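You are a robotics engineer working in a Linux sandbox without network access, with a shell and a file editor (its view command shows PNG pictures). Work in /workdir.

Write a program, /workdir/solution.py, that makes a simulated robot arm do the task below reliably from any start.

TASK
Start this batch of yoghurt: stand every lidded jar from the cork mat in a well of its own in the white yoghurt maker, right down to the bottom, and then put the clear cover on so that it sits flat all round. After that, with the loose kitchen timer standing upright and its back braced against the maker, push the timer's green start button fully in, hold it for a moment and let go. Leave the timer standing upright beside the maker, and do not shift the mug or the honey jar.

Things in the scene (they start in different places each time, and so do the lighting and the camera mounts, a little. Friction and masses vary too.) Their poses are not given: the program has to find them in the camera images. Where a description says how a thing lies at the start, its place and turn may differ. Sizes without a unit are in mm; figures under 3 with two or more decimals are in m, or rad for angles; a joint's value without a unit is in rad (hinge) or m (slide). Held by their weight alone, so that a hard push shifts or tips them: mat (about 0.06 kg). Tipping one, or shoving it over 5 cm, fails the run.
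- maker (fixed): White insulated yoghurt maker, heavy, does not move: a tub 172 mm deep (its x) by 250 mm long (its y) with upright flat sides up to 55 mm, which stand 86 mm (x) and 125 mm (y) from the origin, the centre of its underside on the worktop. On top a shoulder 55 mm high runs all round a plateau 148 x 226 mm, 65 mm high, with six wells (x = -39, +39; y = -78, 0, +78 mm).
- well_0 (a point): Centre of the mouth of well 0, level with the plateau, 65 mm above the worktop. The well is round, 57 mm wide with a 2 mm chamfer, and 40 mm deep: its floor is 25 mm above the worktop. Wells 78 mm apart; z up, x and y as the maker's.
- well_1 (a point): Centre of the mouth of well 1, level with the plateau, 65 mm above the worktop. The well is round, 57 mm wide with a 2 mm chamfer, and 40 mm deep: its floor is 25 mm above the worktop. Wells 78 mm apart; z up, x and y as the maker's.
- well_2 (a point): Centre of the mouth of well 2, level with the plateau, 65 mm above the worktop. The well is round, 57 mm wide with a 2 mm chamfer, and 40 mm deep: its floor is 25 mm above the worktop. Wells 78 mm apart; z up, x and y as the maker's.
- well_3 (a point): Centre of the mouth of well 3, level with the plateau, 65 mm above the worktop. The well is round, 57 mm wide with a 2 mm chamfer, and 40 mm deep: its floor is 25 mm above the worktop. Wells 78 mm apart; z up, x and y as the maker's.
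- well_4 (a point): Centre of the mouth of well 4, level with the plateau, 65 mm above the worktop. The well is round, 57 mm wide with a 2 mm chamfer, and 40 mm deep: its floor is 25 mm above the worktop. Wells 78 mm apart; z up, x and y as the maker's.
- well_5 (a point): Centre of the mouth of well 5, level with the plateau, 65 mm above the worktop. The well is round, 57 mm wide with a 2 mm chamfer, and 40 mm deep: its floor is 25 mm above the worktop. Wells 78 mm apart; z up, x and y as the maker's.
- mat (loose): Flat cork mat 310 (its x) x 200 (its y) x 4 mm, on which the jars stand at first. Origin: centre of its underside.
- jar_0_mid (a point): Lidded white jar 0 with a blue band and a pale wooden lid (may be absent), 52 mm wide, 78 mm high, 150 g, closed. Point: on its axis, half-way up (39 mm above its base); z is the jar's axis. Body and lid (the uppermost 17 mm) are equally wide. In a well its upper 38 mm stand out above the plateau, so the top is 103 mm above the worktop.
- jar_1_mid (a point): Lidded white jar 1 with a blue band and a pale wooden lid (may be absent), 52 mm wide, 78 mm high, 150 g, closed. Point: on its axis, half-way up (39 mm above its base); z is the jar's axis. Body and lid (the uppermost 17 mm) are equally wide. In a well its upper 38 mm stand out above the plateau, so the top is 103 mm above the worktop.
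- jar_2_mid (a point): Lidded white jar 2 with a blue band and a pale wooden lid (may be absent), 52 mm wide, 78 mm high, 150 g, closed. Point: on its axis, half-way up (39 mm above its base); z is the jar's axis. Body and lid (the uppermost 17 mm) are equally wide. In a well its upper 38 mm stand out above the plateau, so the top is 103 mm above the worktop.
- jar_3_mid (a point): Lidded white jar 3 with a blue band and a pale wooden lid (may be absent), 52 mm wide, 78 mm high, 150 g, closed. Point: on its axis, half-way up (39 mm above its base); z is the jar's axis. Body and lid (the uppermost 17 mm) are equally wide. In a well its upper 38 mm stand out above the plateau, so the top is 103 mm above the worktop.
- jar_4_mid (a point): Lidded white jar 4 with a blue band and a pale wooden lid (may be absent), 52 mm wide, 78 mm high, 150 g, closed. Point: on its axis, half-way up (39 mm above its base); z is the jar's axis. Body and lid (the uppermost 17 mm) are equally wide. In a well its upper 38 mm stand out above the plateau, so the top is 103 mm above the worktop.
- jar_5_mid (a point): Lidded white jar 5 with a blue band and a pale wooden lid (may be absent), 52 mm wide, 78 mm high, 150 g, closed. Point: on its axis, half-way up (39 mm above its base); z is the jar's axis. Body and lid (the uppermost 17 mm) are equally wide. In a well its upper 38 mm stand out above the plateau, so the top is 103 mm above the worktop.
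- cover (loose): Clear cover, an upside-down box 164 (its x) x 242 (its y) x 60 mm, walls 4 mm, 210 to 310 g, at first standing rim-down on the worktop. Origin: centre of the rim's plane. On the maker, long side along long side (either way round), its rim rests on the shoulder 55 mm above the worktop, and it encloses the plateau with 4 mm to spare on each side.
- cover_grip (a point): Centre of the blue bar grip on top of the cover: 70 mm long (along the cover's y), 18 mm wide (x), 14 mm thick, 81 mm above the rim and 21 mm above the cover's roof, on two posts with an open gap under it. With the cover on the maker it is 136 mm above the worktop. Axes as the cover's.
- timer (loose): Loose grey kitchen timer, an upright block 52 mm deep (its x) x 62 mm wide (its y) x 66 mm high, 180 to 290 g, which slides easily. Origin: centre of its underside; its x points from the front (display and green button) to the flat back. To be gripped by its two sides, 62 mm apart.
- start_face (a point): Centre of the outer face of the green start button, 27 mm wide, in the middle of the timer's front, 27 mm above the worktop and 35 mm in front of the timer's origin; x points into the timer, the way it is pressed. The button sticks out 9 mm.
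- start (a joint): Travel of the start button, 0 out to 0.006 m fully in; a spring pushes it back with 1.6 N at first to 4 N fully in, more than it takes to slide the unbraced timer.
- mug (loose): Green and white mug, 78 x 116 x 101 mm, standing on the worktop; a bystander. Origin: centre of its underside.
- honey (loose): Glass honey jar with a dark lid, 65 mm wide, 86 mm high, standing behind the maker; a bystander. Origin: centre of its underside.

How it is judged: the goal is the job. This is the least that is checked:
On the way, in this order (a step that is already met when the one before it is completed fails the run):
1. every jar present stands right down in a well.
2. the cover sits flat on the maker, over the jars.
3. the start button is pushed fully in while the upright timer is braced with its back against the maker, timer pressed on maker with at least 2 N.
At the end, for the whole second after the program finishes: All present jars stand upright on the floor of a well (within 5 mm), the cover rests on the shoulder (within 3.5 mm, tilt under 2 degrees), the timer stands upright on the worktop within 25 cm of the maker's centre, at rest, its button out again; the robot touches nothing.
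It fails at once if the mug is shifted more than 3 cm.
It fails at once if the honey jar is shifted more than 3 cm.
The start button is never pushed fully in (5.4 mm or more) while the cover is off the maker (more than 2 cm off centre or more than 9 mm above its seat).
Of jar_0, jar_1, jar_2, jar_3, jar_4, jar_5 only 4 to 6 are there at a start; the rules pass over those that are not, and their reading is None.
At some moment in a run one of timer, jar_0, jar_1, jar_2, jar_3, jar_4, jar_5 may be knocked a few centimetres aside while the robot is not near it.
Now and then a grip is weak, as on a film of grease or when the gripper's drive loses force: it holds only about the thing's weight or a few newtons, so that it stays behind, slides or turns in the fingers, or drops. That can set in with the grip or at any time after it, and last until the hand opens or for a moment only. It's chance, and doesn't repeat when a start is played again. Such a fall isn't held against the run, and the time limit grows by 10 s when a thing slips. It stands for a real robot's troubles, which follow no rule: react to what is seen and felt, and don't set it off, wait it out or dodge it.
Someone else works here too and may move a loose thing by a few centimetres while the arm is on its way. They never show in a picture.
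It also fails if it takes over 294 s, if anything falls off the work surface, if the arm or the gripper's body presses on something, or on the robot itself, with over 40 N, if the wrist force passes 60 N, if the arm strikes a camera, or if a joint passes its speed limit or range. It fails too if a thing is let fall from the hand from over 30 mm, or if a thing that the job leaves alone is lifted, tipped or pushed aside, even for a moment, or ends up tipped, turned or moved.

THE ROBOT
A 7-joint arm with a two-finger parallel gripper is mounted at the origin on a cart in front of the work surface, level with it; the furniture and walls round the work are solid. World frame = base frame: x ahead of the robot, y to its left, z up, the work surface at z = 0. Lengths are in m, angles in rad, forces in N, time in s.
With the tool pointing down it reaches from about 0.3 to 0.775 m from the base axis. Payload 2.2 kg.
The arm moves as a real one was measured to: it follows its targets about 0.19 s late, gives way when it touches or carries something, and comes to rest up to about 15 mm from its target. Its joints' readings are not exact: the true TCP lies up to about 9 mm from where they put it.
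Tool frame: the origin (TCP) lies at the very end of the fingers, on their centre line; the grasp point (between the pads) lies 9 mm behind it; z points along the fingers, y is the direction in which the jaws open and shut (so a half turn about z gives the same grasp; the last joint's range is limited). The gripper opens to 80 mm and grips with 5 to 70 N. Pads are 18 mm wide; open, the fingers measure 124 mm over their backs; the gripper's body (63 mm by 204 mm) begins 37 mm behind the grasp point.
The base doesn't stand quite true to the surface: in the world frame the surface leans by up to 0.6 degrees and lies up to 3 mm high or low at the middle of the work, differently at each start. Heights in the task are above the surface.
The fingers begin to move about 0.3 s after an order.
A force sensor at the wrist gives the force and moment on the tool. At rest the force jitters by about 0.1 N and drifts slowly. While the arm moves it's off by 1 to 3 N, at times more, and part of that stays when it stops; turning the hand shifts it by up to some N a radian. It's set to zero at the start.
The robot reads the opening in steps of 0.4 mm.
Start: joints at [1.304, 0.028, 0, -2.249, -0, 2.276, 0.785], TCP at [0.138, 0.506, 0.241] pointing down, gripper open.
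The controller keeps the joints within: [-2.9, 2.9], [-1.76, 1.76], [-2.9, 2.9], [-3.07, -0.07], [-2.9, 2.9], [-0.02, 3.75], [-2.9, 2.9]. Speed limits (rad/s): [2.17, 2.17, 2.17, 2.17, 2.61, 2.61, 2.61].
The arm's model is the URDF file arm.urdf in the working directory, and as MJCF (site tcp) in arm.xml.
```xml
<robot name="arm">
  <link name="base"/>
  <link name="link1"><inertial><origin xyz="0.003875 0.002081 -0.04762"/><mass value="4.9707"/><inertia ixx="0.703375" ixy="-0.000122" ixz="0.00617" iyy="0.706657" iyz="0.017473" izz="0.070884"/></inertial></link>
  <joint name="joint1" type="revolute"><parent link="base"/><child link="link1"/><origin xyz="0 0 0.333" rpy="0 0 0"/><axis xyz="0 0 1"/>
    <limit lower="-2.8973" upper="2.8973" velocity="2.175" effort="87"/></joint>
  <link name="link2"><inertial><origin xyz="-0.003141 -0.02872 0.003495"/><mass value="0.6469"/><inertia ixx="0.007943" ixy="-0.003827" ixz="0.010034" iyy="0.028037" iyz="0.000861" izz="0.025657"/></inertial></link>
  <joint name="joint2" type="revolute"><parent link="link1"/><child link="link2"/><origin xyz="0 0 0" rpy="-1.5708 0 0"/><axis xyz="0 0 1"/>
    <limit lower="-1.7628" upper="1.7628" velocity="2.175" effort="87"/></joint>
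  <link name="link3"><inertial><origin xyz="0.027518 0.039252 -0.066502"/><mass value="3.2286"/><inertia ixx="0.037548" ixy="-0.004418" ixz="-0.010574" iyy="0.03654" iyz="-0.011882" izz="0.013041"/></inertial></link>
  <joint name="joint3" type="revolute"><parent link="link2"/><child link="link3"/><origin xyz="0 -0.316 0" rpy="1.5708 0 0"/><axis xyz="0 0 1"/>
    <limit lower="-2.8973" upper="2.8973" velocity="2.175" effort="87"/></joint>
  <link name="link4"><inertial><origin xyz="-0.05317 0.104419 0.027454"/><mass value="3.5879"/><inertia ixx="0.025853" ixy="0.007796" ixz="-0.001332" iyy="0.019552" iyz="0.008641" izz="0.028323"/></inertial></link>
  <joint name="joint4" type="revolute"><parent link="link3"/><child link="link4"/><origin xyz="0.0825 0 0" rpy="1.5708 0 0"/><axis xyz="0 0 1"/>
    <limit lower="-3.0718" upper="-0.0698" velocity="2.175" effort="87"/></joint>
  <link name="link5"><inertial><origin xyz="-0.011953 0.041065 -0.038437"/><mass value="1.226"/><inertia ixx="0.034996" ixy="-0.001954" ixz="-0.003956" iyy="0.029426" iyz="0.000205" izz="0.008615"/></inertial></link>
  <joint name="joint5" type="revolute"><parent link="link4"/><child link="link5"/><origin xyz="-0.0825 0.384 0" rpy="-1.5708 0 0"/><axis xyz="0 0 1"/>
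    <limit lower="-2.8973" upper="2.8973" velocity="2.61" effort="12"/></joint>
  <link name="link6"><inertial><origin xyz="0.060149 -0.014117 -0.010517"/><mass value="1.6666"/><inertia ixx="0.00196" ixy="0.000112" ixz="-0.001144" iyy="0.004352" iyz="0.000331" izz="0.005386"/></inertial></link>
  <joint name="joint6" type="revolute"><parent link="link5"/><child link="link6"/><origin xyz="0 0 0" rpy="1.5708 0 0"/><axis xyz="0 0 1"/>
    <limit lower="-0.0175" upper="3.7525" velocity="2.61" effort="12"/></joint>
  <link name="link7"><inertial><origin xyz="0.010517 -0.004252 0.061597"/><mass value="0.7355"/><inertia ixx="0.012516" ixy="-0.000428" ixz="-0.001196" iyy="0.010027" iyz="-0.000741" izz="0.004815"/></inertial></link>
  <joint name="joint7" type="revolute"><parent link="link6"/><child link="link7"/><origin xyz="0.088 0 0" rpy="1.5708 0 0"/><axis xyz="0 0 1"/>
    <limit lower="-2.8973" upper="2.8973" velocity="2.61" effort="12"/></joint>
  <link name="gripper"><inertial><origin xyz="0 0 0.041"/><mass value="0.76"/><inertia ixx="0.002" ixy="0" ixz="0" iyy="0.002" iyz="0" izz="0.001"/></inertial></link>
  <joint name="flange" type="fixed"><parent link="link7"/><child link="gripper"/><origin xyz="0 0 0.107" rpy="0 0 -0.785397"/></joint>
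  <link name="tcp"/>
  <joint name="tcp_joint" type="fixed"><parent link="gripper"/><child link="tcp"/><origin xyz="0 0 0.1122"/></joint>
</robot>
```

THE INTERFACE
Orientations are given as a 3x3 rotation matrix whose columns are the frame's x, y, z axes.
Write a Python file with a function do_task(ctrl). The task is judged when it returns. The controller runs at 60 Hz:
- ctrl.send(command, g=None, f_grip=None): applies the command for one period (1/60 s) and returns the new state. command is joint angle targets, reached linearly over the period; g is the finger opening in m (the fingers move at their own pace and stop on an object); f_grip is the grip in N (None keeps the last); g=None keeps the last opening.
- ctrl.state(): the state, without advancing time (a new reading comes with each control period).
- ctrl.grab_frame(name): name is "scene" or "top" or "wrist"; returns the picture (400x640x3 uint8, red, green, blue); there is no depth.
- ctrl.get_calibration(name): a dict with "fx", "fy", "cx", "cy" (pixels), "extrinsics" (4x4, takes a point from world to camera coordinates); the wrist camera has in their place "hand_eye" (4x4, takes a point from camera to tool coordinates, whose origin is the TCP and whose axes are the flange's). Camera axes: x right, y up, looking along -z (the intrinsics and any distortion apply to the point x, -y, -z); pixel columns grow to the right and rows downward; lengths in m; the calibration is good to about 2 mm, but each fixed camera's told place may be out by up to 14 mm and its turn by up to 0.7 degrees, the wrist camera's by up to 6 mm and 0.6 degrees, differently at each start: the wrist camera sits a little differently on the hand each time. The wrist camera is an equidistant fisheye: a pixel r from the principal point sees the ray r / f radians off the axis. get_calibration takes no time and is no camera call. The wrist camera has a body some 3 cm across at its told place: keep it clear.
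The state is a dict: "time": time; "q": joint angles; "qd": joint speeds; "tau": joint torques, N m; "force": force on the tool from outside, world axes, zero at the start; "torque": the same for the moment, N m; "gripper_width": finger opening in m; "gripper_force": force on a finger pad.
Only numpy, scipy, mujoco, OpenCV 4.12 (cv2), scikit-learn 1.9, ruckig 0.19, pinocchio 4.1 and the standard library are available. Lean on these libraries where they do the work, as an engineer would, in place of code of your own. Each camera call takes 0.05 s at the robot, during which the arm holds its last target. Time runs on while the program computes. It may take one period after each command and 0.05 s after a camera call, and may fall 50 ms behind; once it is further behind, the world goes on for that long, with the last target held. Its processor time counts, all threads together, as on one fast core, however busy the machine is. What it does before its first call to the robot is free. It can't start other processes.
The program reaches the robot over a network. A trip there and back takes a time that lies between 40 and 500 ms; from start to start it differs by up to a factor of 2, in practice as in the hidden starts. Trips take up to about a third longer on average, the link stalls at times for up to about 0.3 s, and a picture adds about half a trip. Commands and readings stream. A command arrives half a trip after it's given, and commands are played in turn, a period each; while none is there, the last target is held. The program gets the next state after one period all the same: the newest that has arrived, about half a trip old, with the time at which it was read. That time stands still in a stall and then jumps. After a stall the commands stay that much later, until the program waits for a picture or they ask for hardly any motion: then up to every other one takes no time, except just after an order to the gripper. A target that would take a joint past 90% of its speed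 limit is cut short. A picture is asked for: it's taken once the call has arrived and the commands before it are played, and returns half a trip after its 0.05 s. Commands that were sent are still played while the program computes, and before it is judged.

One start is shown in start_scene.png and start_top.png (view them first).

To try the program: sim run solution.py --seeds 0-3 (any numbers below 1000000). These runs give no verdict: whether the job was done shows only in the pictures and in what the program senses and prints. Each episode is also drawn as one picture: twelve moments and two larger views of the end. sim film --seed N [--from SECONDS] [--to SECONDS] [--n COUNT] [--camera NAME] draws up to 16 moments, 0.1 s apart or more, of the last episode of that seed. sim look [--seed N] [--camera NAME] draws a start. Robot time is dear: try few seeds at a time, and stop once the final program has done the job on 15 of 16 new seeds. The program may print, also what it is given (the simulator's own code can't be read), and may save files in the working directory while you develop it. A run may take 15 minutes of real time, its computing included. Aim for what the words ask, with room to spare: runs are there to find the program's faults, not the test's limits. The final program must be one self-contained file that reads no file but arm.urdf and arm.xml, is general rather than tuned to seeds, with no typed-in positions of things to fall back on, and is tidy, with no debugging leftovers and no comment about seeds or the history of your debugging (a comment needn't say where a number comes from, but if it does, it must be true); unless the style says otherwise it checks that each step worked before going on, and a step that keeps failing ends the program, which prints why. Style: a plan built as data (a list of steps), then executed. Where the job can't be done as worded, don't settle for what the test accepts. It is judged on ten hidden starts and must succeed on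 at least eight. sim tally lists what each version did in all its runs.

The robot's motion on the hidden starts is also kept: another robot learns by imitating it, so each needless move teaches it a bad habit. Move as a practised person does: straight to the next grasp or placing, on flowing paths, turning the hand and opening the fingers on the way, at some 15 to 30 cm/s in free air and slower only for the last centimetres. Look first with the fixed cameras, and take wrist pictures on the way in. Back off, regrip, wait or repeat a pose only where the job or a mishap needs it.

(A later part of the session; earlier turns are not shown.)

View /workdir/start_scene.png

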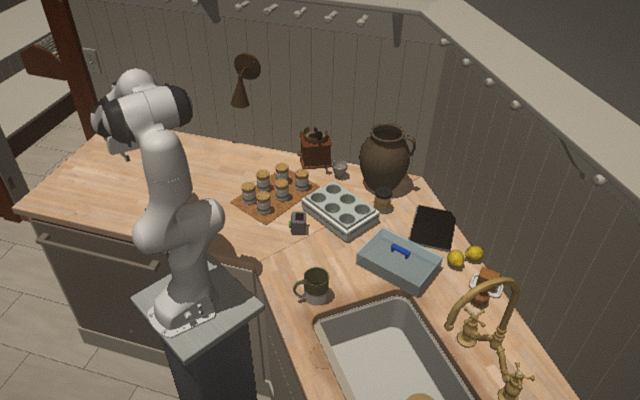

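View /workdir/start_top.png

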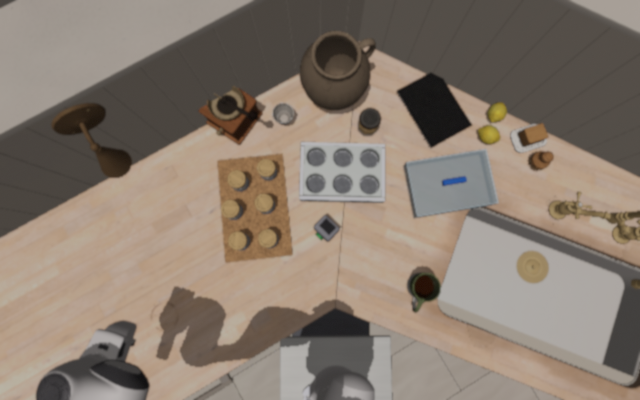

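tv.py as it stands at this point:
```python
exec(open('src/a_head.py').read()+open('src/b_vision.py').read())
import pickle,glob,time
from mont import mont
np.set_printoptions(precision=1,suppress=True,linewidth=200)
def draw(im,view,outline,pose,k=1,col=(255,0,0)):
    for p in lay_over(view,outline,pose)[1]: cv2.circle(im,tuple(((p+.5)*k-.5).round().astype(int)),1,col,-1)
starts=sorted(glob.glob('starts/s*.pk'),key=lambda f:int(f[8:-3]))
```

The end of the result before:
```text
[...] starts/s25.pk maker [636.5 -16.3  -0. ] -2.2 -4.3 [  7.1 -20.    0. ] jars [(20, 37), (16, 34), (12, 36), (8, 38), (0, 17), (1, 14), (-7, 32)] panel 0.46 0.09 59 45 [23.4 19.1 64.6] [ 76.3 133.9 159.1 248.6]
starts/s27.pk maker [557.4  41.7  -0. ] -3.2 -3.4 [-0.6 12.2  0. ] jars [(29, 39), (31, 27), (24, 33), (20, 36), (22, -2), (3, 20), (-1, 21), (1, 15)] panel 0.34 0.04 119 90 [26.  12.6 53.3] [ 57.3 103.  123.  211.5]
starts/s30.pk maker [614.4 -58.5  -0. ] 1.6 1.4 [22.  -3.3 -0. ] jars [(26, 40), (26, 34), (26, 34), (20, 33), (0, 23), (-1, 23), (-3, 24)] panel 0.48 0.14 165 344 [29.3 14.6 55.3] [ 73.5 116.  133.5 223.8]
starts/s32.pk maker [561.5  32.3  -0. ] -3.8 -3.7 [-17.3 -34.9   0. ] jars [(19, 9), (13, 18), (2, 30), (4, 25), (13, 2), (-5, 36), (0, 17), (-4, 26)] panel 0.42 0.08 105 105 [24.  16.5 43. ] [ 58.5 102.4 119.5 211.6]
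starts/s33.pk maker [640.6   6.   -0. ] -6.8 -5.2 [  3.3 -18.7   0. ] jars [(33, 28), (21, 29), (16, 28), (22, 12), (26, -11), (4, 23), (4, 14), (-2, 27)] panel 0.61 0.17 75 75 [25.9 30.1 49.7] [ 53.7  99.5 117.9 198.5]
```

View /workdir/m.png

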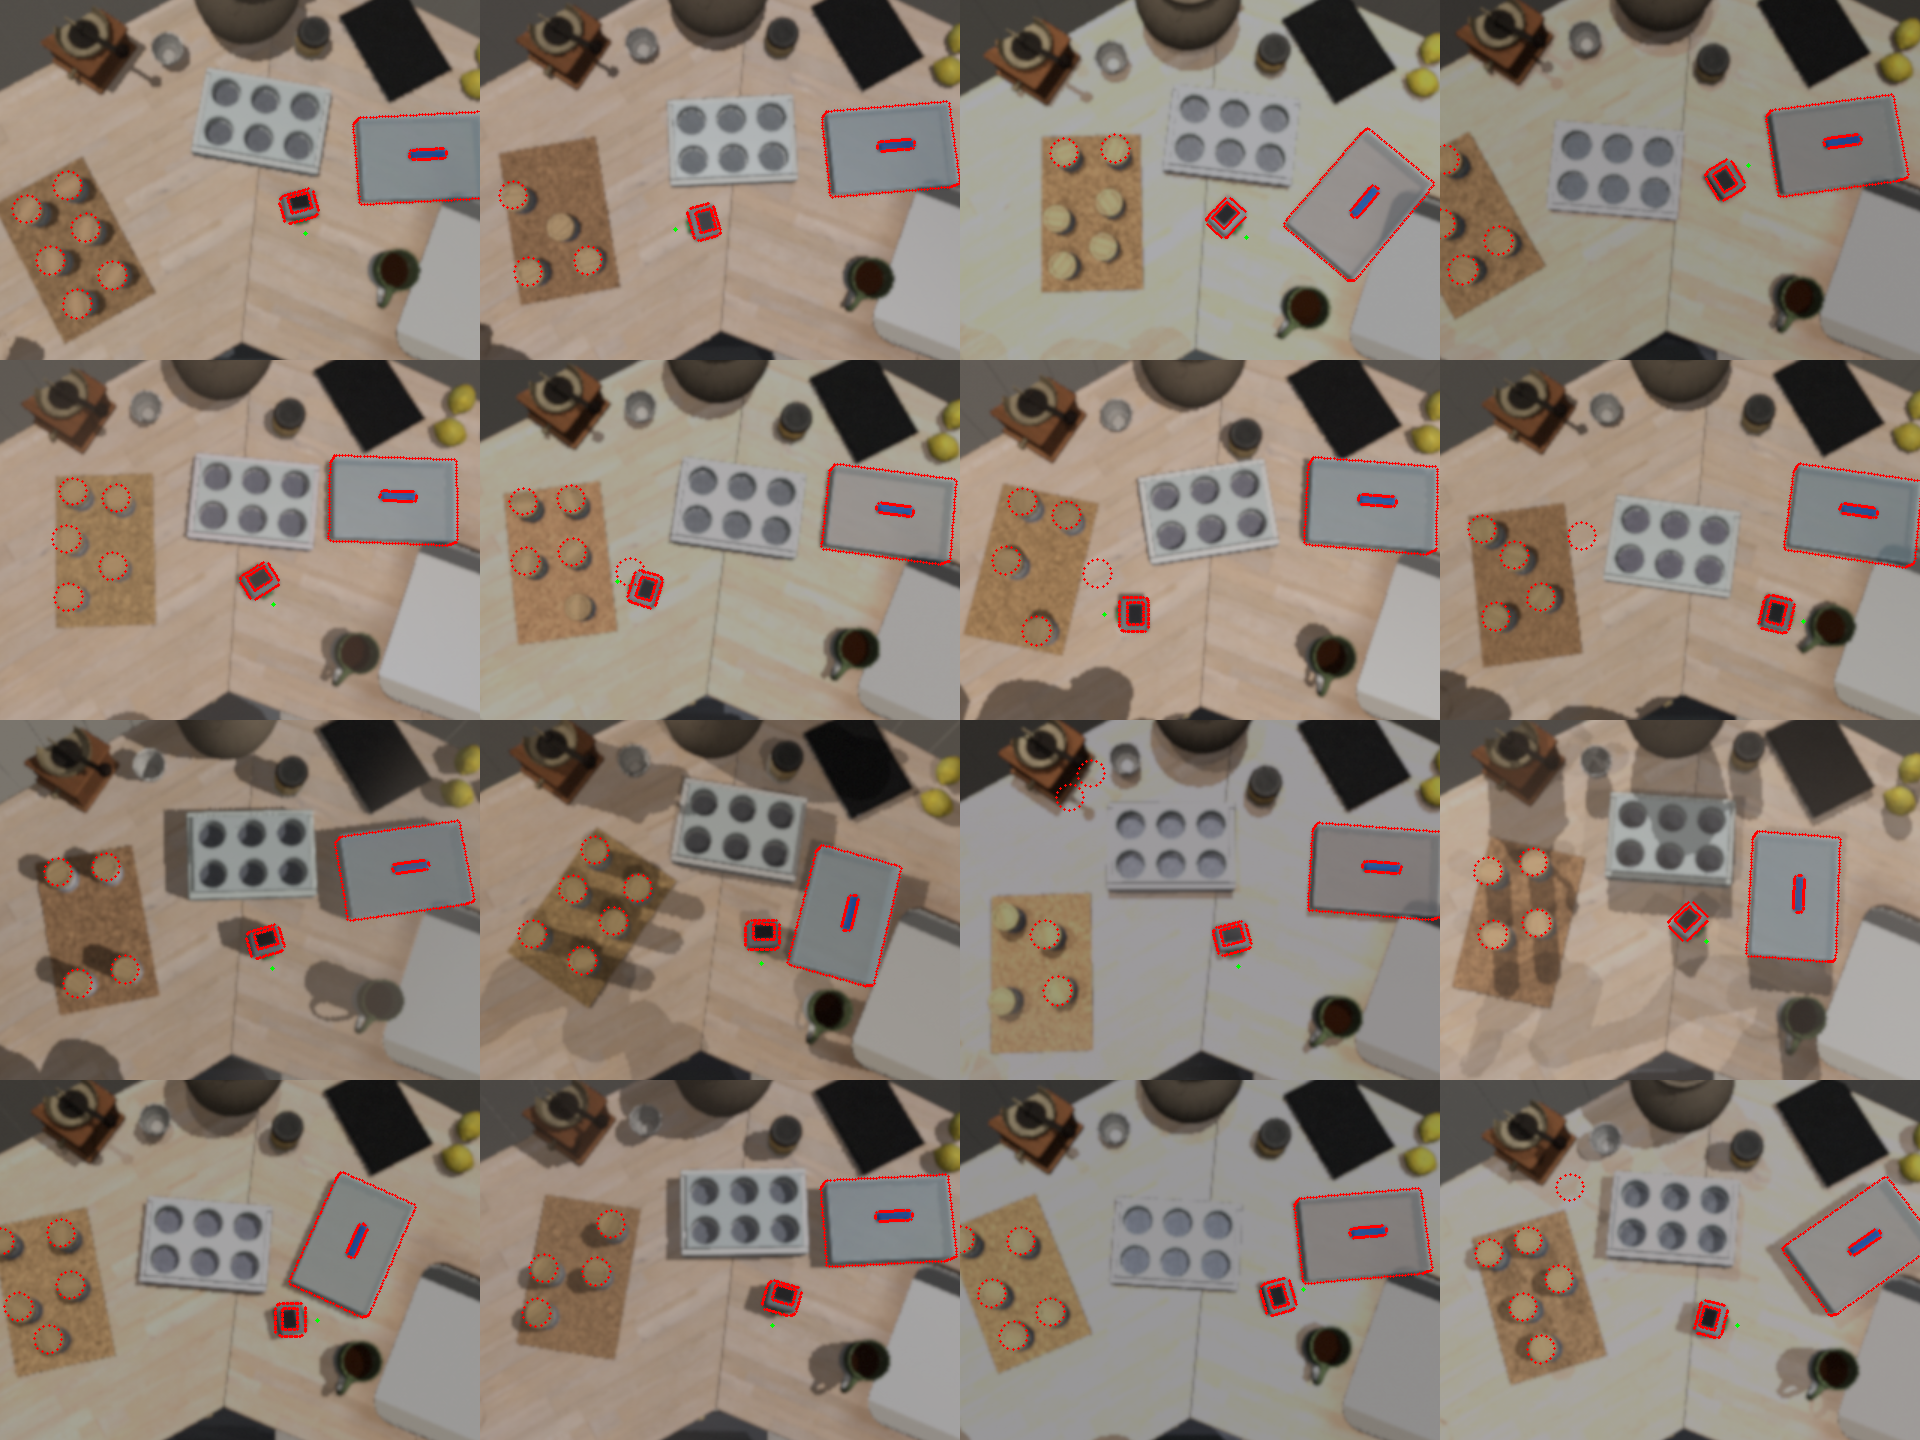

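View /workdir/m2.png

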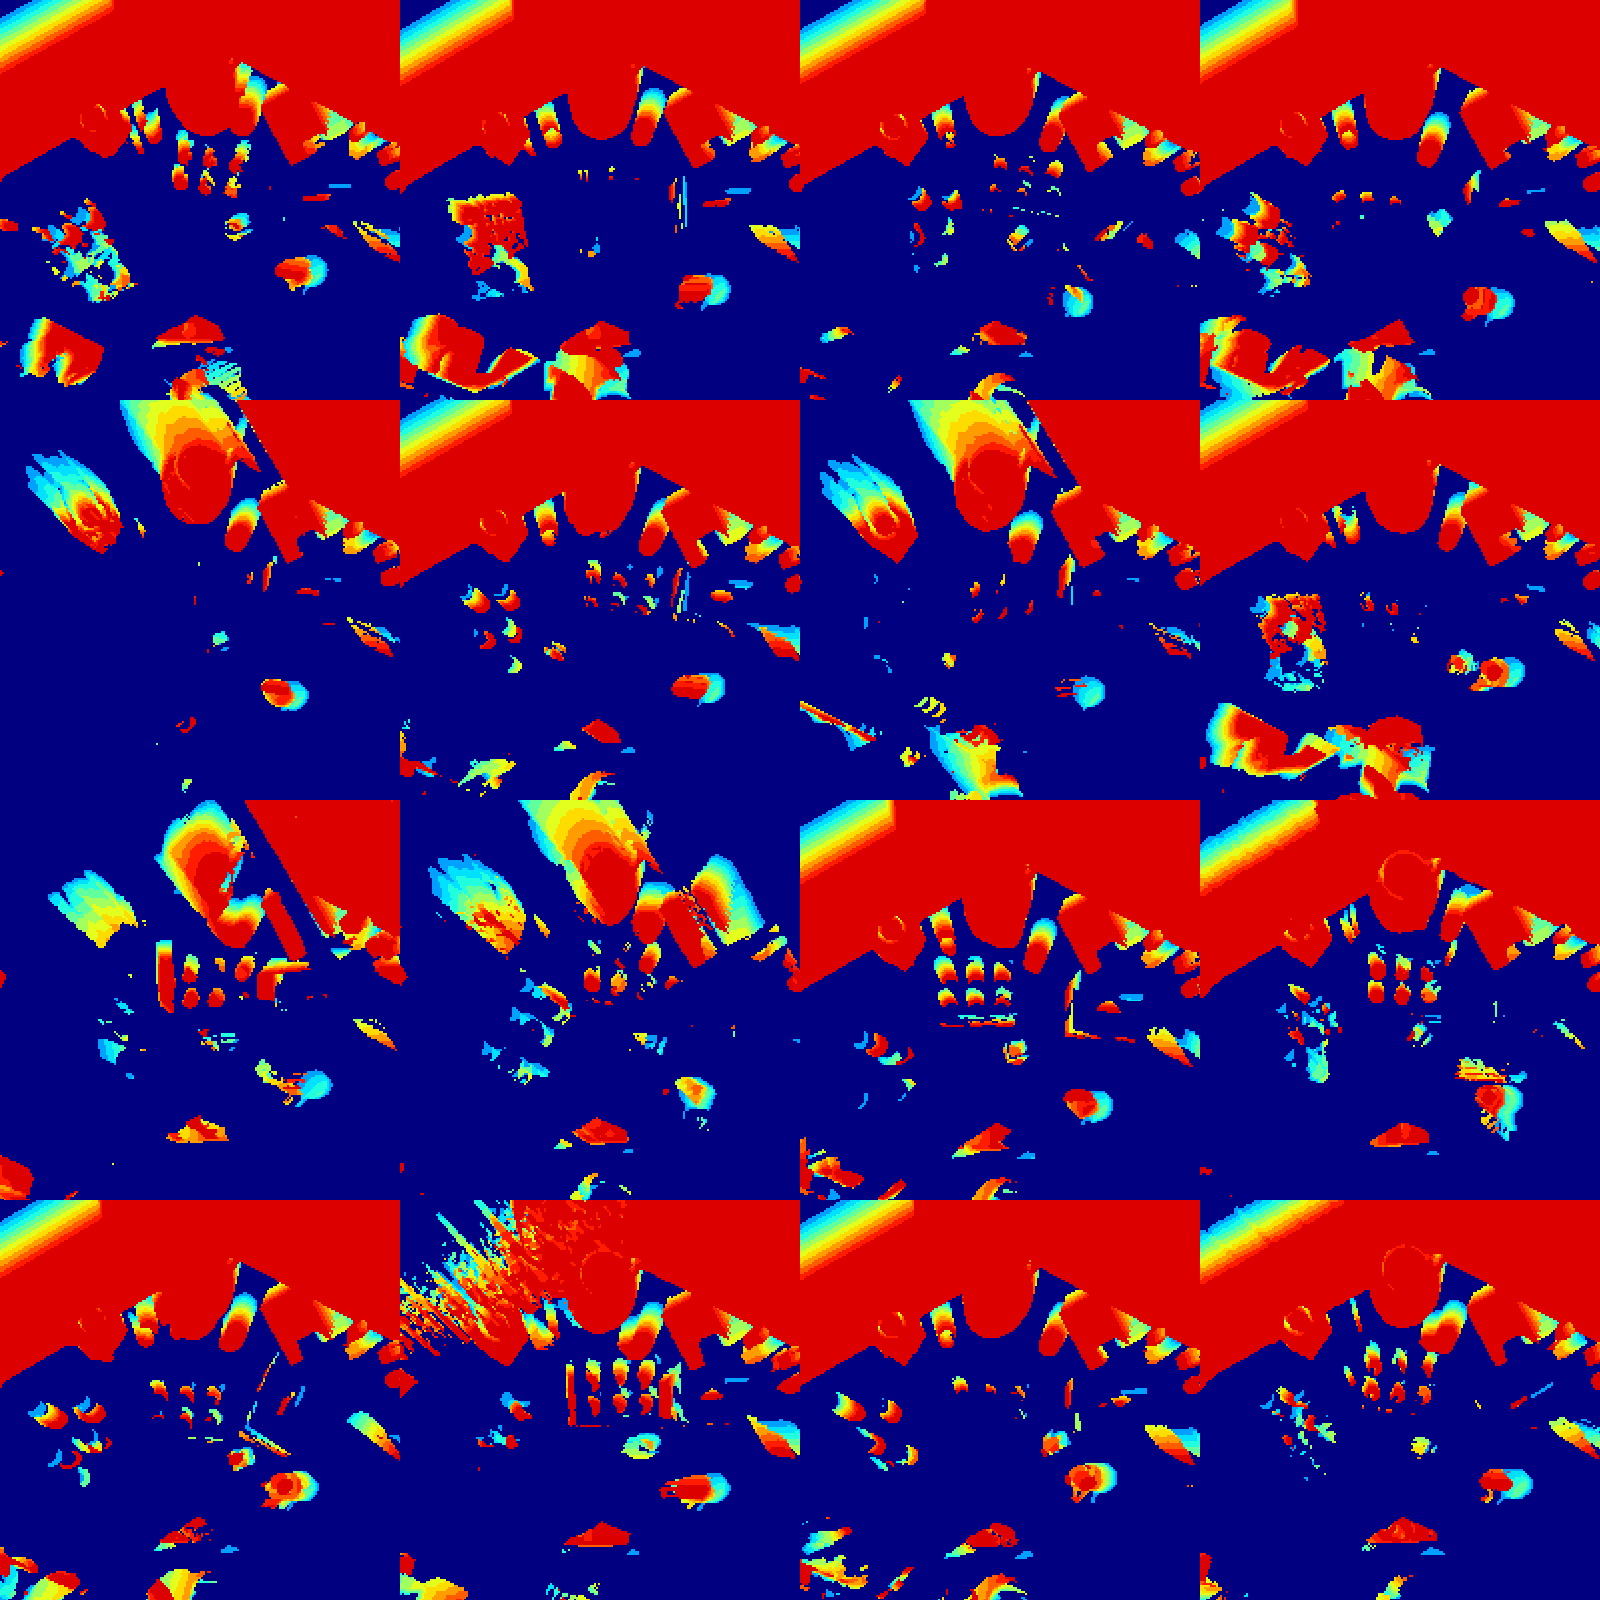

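```bash
cd /workdir; sed -i 's/^MAT_THICKNESS = .*/MAT_SIZE = np.array([310, 200, 4]) * MM\nMUG_RADIUS, MUG_HEIGHT, MUG_REACH = 39 * MM, 101 * MM, 77 * MM/' src/a_head.py
cat >> src/b_vision.py <<'E'


def rectangle(size, height, change, spacing, ahead=0.0):
    corners = [np.r_[size[:2] / 2 * way + (ahead, 0), height] for way in ((1, 1), (-1, 1), (-1, -1), (1, -1), (1, 1))]
    return np.vstack([line(start, end, change, spacing) for start, end in zip(corners, corners[1:])])


def mat_outline(_eye):
    return rectangle(MAT_SIZE, MAT_SIZE[2], WARMER, 10 * MM)


def find_mat(view, centre, half):
    """The cork mat: a rectangle of its size that is warmer than the worktop."""
    patch = Patch(centre, half, MAT_SIZE[2], 8 * MM)
    warm = view.read(view.warm, patch.points)
    edges = rectangle(MAT_SIZE, 0, WARMER, 45 * MM)
    points, inward = edges[:, :3], np.cross(UP, edges[:, 3:6]) * 12 * MM
    found = []
    for yaw in around(48)[:24]:
        inside, outside = (apply(upright(0, yaw), points + way * inward) for way in (1, -1))
        score = sum(np.clip(patch.shifted(warm, a) - patch.shifted(warm, b), -0.2, 0.2) for a, b in zip(inside, outside))
        found.append((*patch.peak(score), yaw))
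    _, origin, yaw = max(found, key=lambda item: item[0])
    return fit(view, mat_outline, upright(origin, yaw), spread(10, 0.01, 0.01, 5), (3, 2, 1.5)).pose


def within(pose, size, points, margin=0.0):
    """Whether points lie over a thing's rectangular footprint."""
    return (np.abs(apply(np.linalg.inv(pose), points)[..., :2]) < size[:2] / 2 + margin).all(-1)
E
cat > t3.py <<'E'
from tv import *
ims=[];hs=[]
for f in starts:
    o=pickle.load(open(f,'rb'));t=time.time();T=[]
    top,sc=[View(o[n],o['cal'][n],np.linalg.inv(o['cal'][n]['extrinsics'])) for n in('top','scene')]
    mat=find_mat(top,(.5,0),.5);T.append(time.time()-t)
    _,m2=seek(sc,mat_outline,[mat],lattice(span(.06,.004),span(.06,.004),[0]));m2=fit(sc,mat_outline,m2,spread(10,.01,.01,1),(2,1.5)).pose
    sc.eye-=m2[:3,3]-mat[:3,3]
    P=Patch(mat[:3,3],.2,.004,.003)
    a=jar_likeness(top,P.points);b=jar_likeness(sc,P.points);on=within(mat,MAT_SIZE,P.points,-.012)
    st=np.minimum(a[0]+.12,a[1]);ss=np.minimum(b[0],2*b[2]);
    ss=cv2.dilate(ss,np.ones((3,3)))
    score=np.where(on,st+.5*np.clip(ss,0,.4),-1)
    J=peaks(P,score,.03);T.append(time.time()-t)
    idx=[np.unravel_index(np.linalg.norm(P.points-j,axis=-1).argmin(),st.shape) for j in J]
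    print(f,(m2-mat)[:2,3]*1000,[(int(score[i]*100),int(st[i]*100),int(ss[i]*100)) for i in idx[:8]],np.array(T)*1000)
    g=lambda x:cv2.cvtColor(cv2.resize(np.clip(x[::-1,::-1]*600,0,255).astype('uint8'),(240,240)),cv2.COLOR_GRAY2RGB)
    ims+=[g(top.read(top.warm,P.points+.074*UP)*.6),g(st),g(ss),g(score)]
mont(ims,cols=8)
E
python t3.py
```

View /workdir/m.png

```text
starts/s0.pk [57.9 47.7] [(44, 44, -27), (42, 42, -18), (39, 39, -27), (35, 35, -51), (33, 33, -31), (28, 28, -44), (10, 0, 20), (8, 0, 16)] [ 80.2 138.4]
starts/s3.pk [-10.8   2.9] [(50, 38, 25), (40, 20, 43), (39, 39, -62), (27, 27, 0)] [ 75.3 129.2]
starts/s4.pk [-5.4  2.9] [(32, 20, 23), (30, 17, 25), (25, 12, 25), (22, 11, 22), (18, 5, 26), (13, 13, -56)] [ 71.5 126.7]
starts/s7.pk [-6.9  3.9] [(50, 40, 20), (46, 38, 16), (42, 42, -4), (42, 30, 24), (36, 23, 27)] [ 73.1 128. ]
starts/s10.pk [23.9 17.1] [(43, 35, 17), (42, 30, 24), (41, 30, 23), (36, 24, 24), (31, 31, -29)] [ 68.8 122.7]
starts/s12.pk [ -0.  -23.3] [(43, 34, 17), (36, 34, 4), (34, 32, 2), (28, 15, 24), (26, 24, 5)] [ 71.7 125.3]
starts/s14.pk [ 5.3 19.6] [(52, 41, 21), (50, 40, 21), (47, 33, 27), (42, 42, 0)] [ 72.3 127.3]
starts/s18.pk [15.3 -4.9] [(51, 38, 25), (48, 41, 14), (45, 45, 0), (40, 30, 21)] [ 70.7 124.9]
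starts/s20.pk [21.   5.2] [(63, 48, 31), (56, 39, 34), (54, 36, 35), (43, 26, 34), (4, 0, 7)] [ 71.1 125.5]
starts/s23.pk [ 4.2 18.1] [(42, 27, 28), (39, 24, 29), (38, 38, -63), (36, 23, 25), (35, 35, -63), (35, 35, -68)] [ 72.9 129. ]
starts/s24.pk [ -6.1 -21.1] [(28, 13, 30), (27, 10, 34), (23, 23, 0), (21, 21, -13), (5, 1, 8), (3, 3, 0), (3, 3, -65), (3, 3, 0)] [ 69.2 127. ]
starts/s25.pk [ 13.1 -18.7] [(51, 31, 40), (44, 26, 36), (43, 26, 35), (39, 20, 38), (4, 4, -41), (3, 3, -33)] [ 74.2 130.9]
starts/s27.pk [ 0.8 14.2] [(59, 43, 31), (55, 37, 36), (47, 29, 34), (46, 29, 33), (36, 36, -3), (4, 0, 10)] [ 71.6 128.2]
starts/s30.pk [21.2 -4.9] [(55, 35, 40), (53, 37, 32), (50, 34, 31), (46, 26, 40)] [ 73.6 127.4]
starts/s32.pk [-21.3 -43.9] [(49, 35, 27), (41, 26, 29), (37, 22, 29), (36, 16, 39), (28, 19, 17), (3, 3, -50)] [ 71.1 125.9]
starts/s33.pk [  6.2 -18.1] [(63, 47, 31), (45, 29, 31), (43, 29, 27), (41, 34, 15), (40, 40, -36)] [ 68.9 122.1]
```

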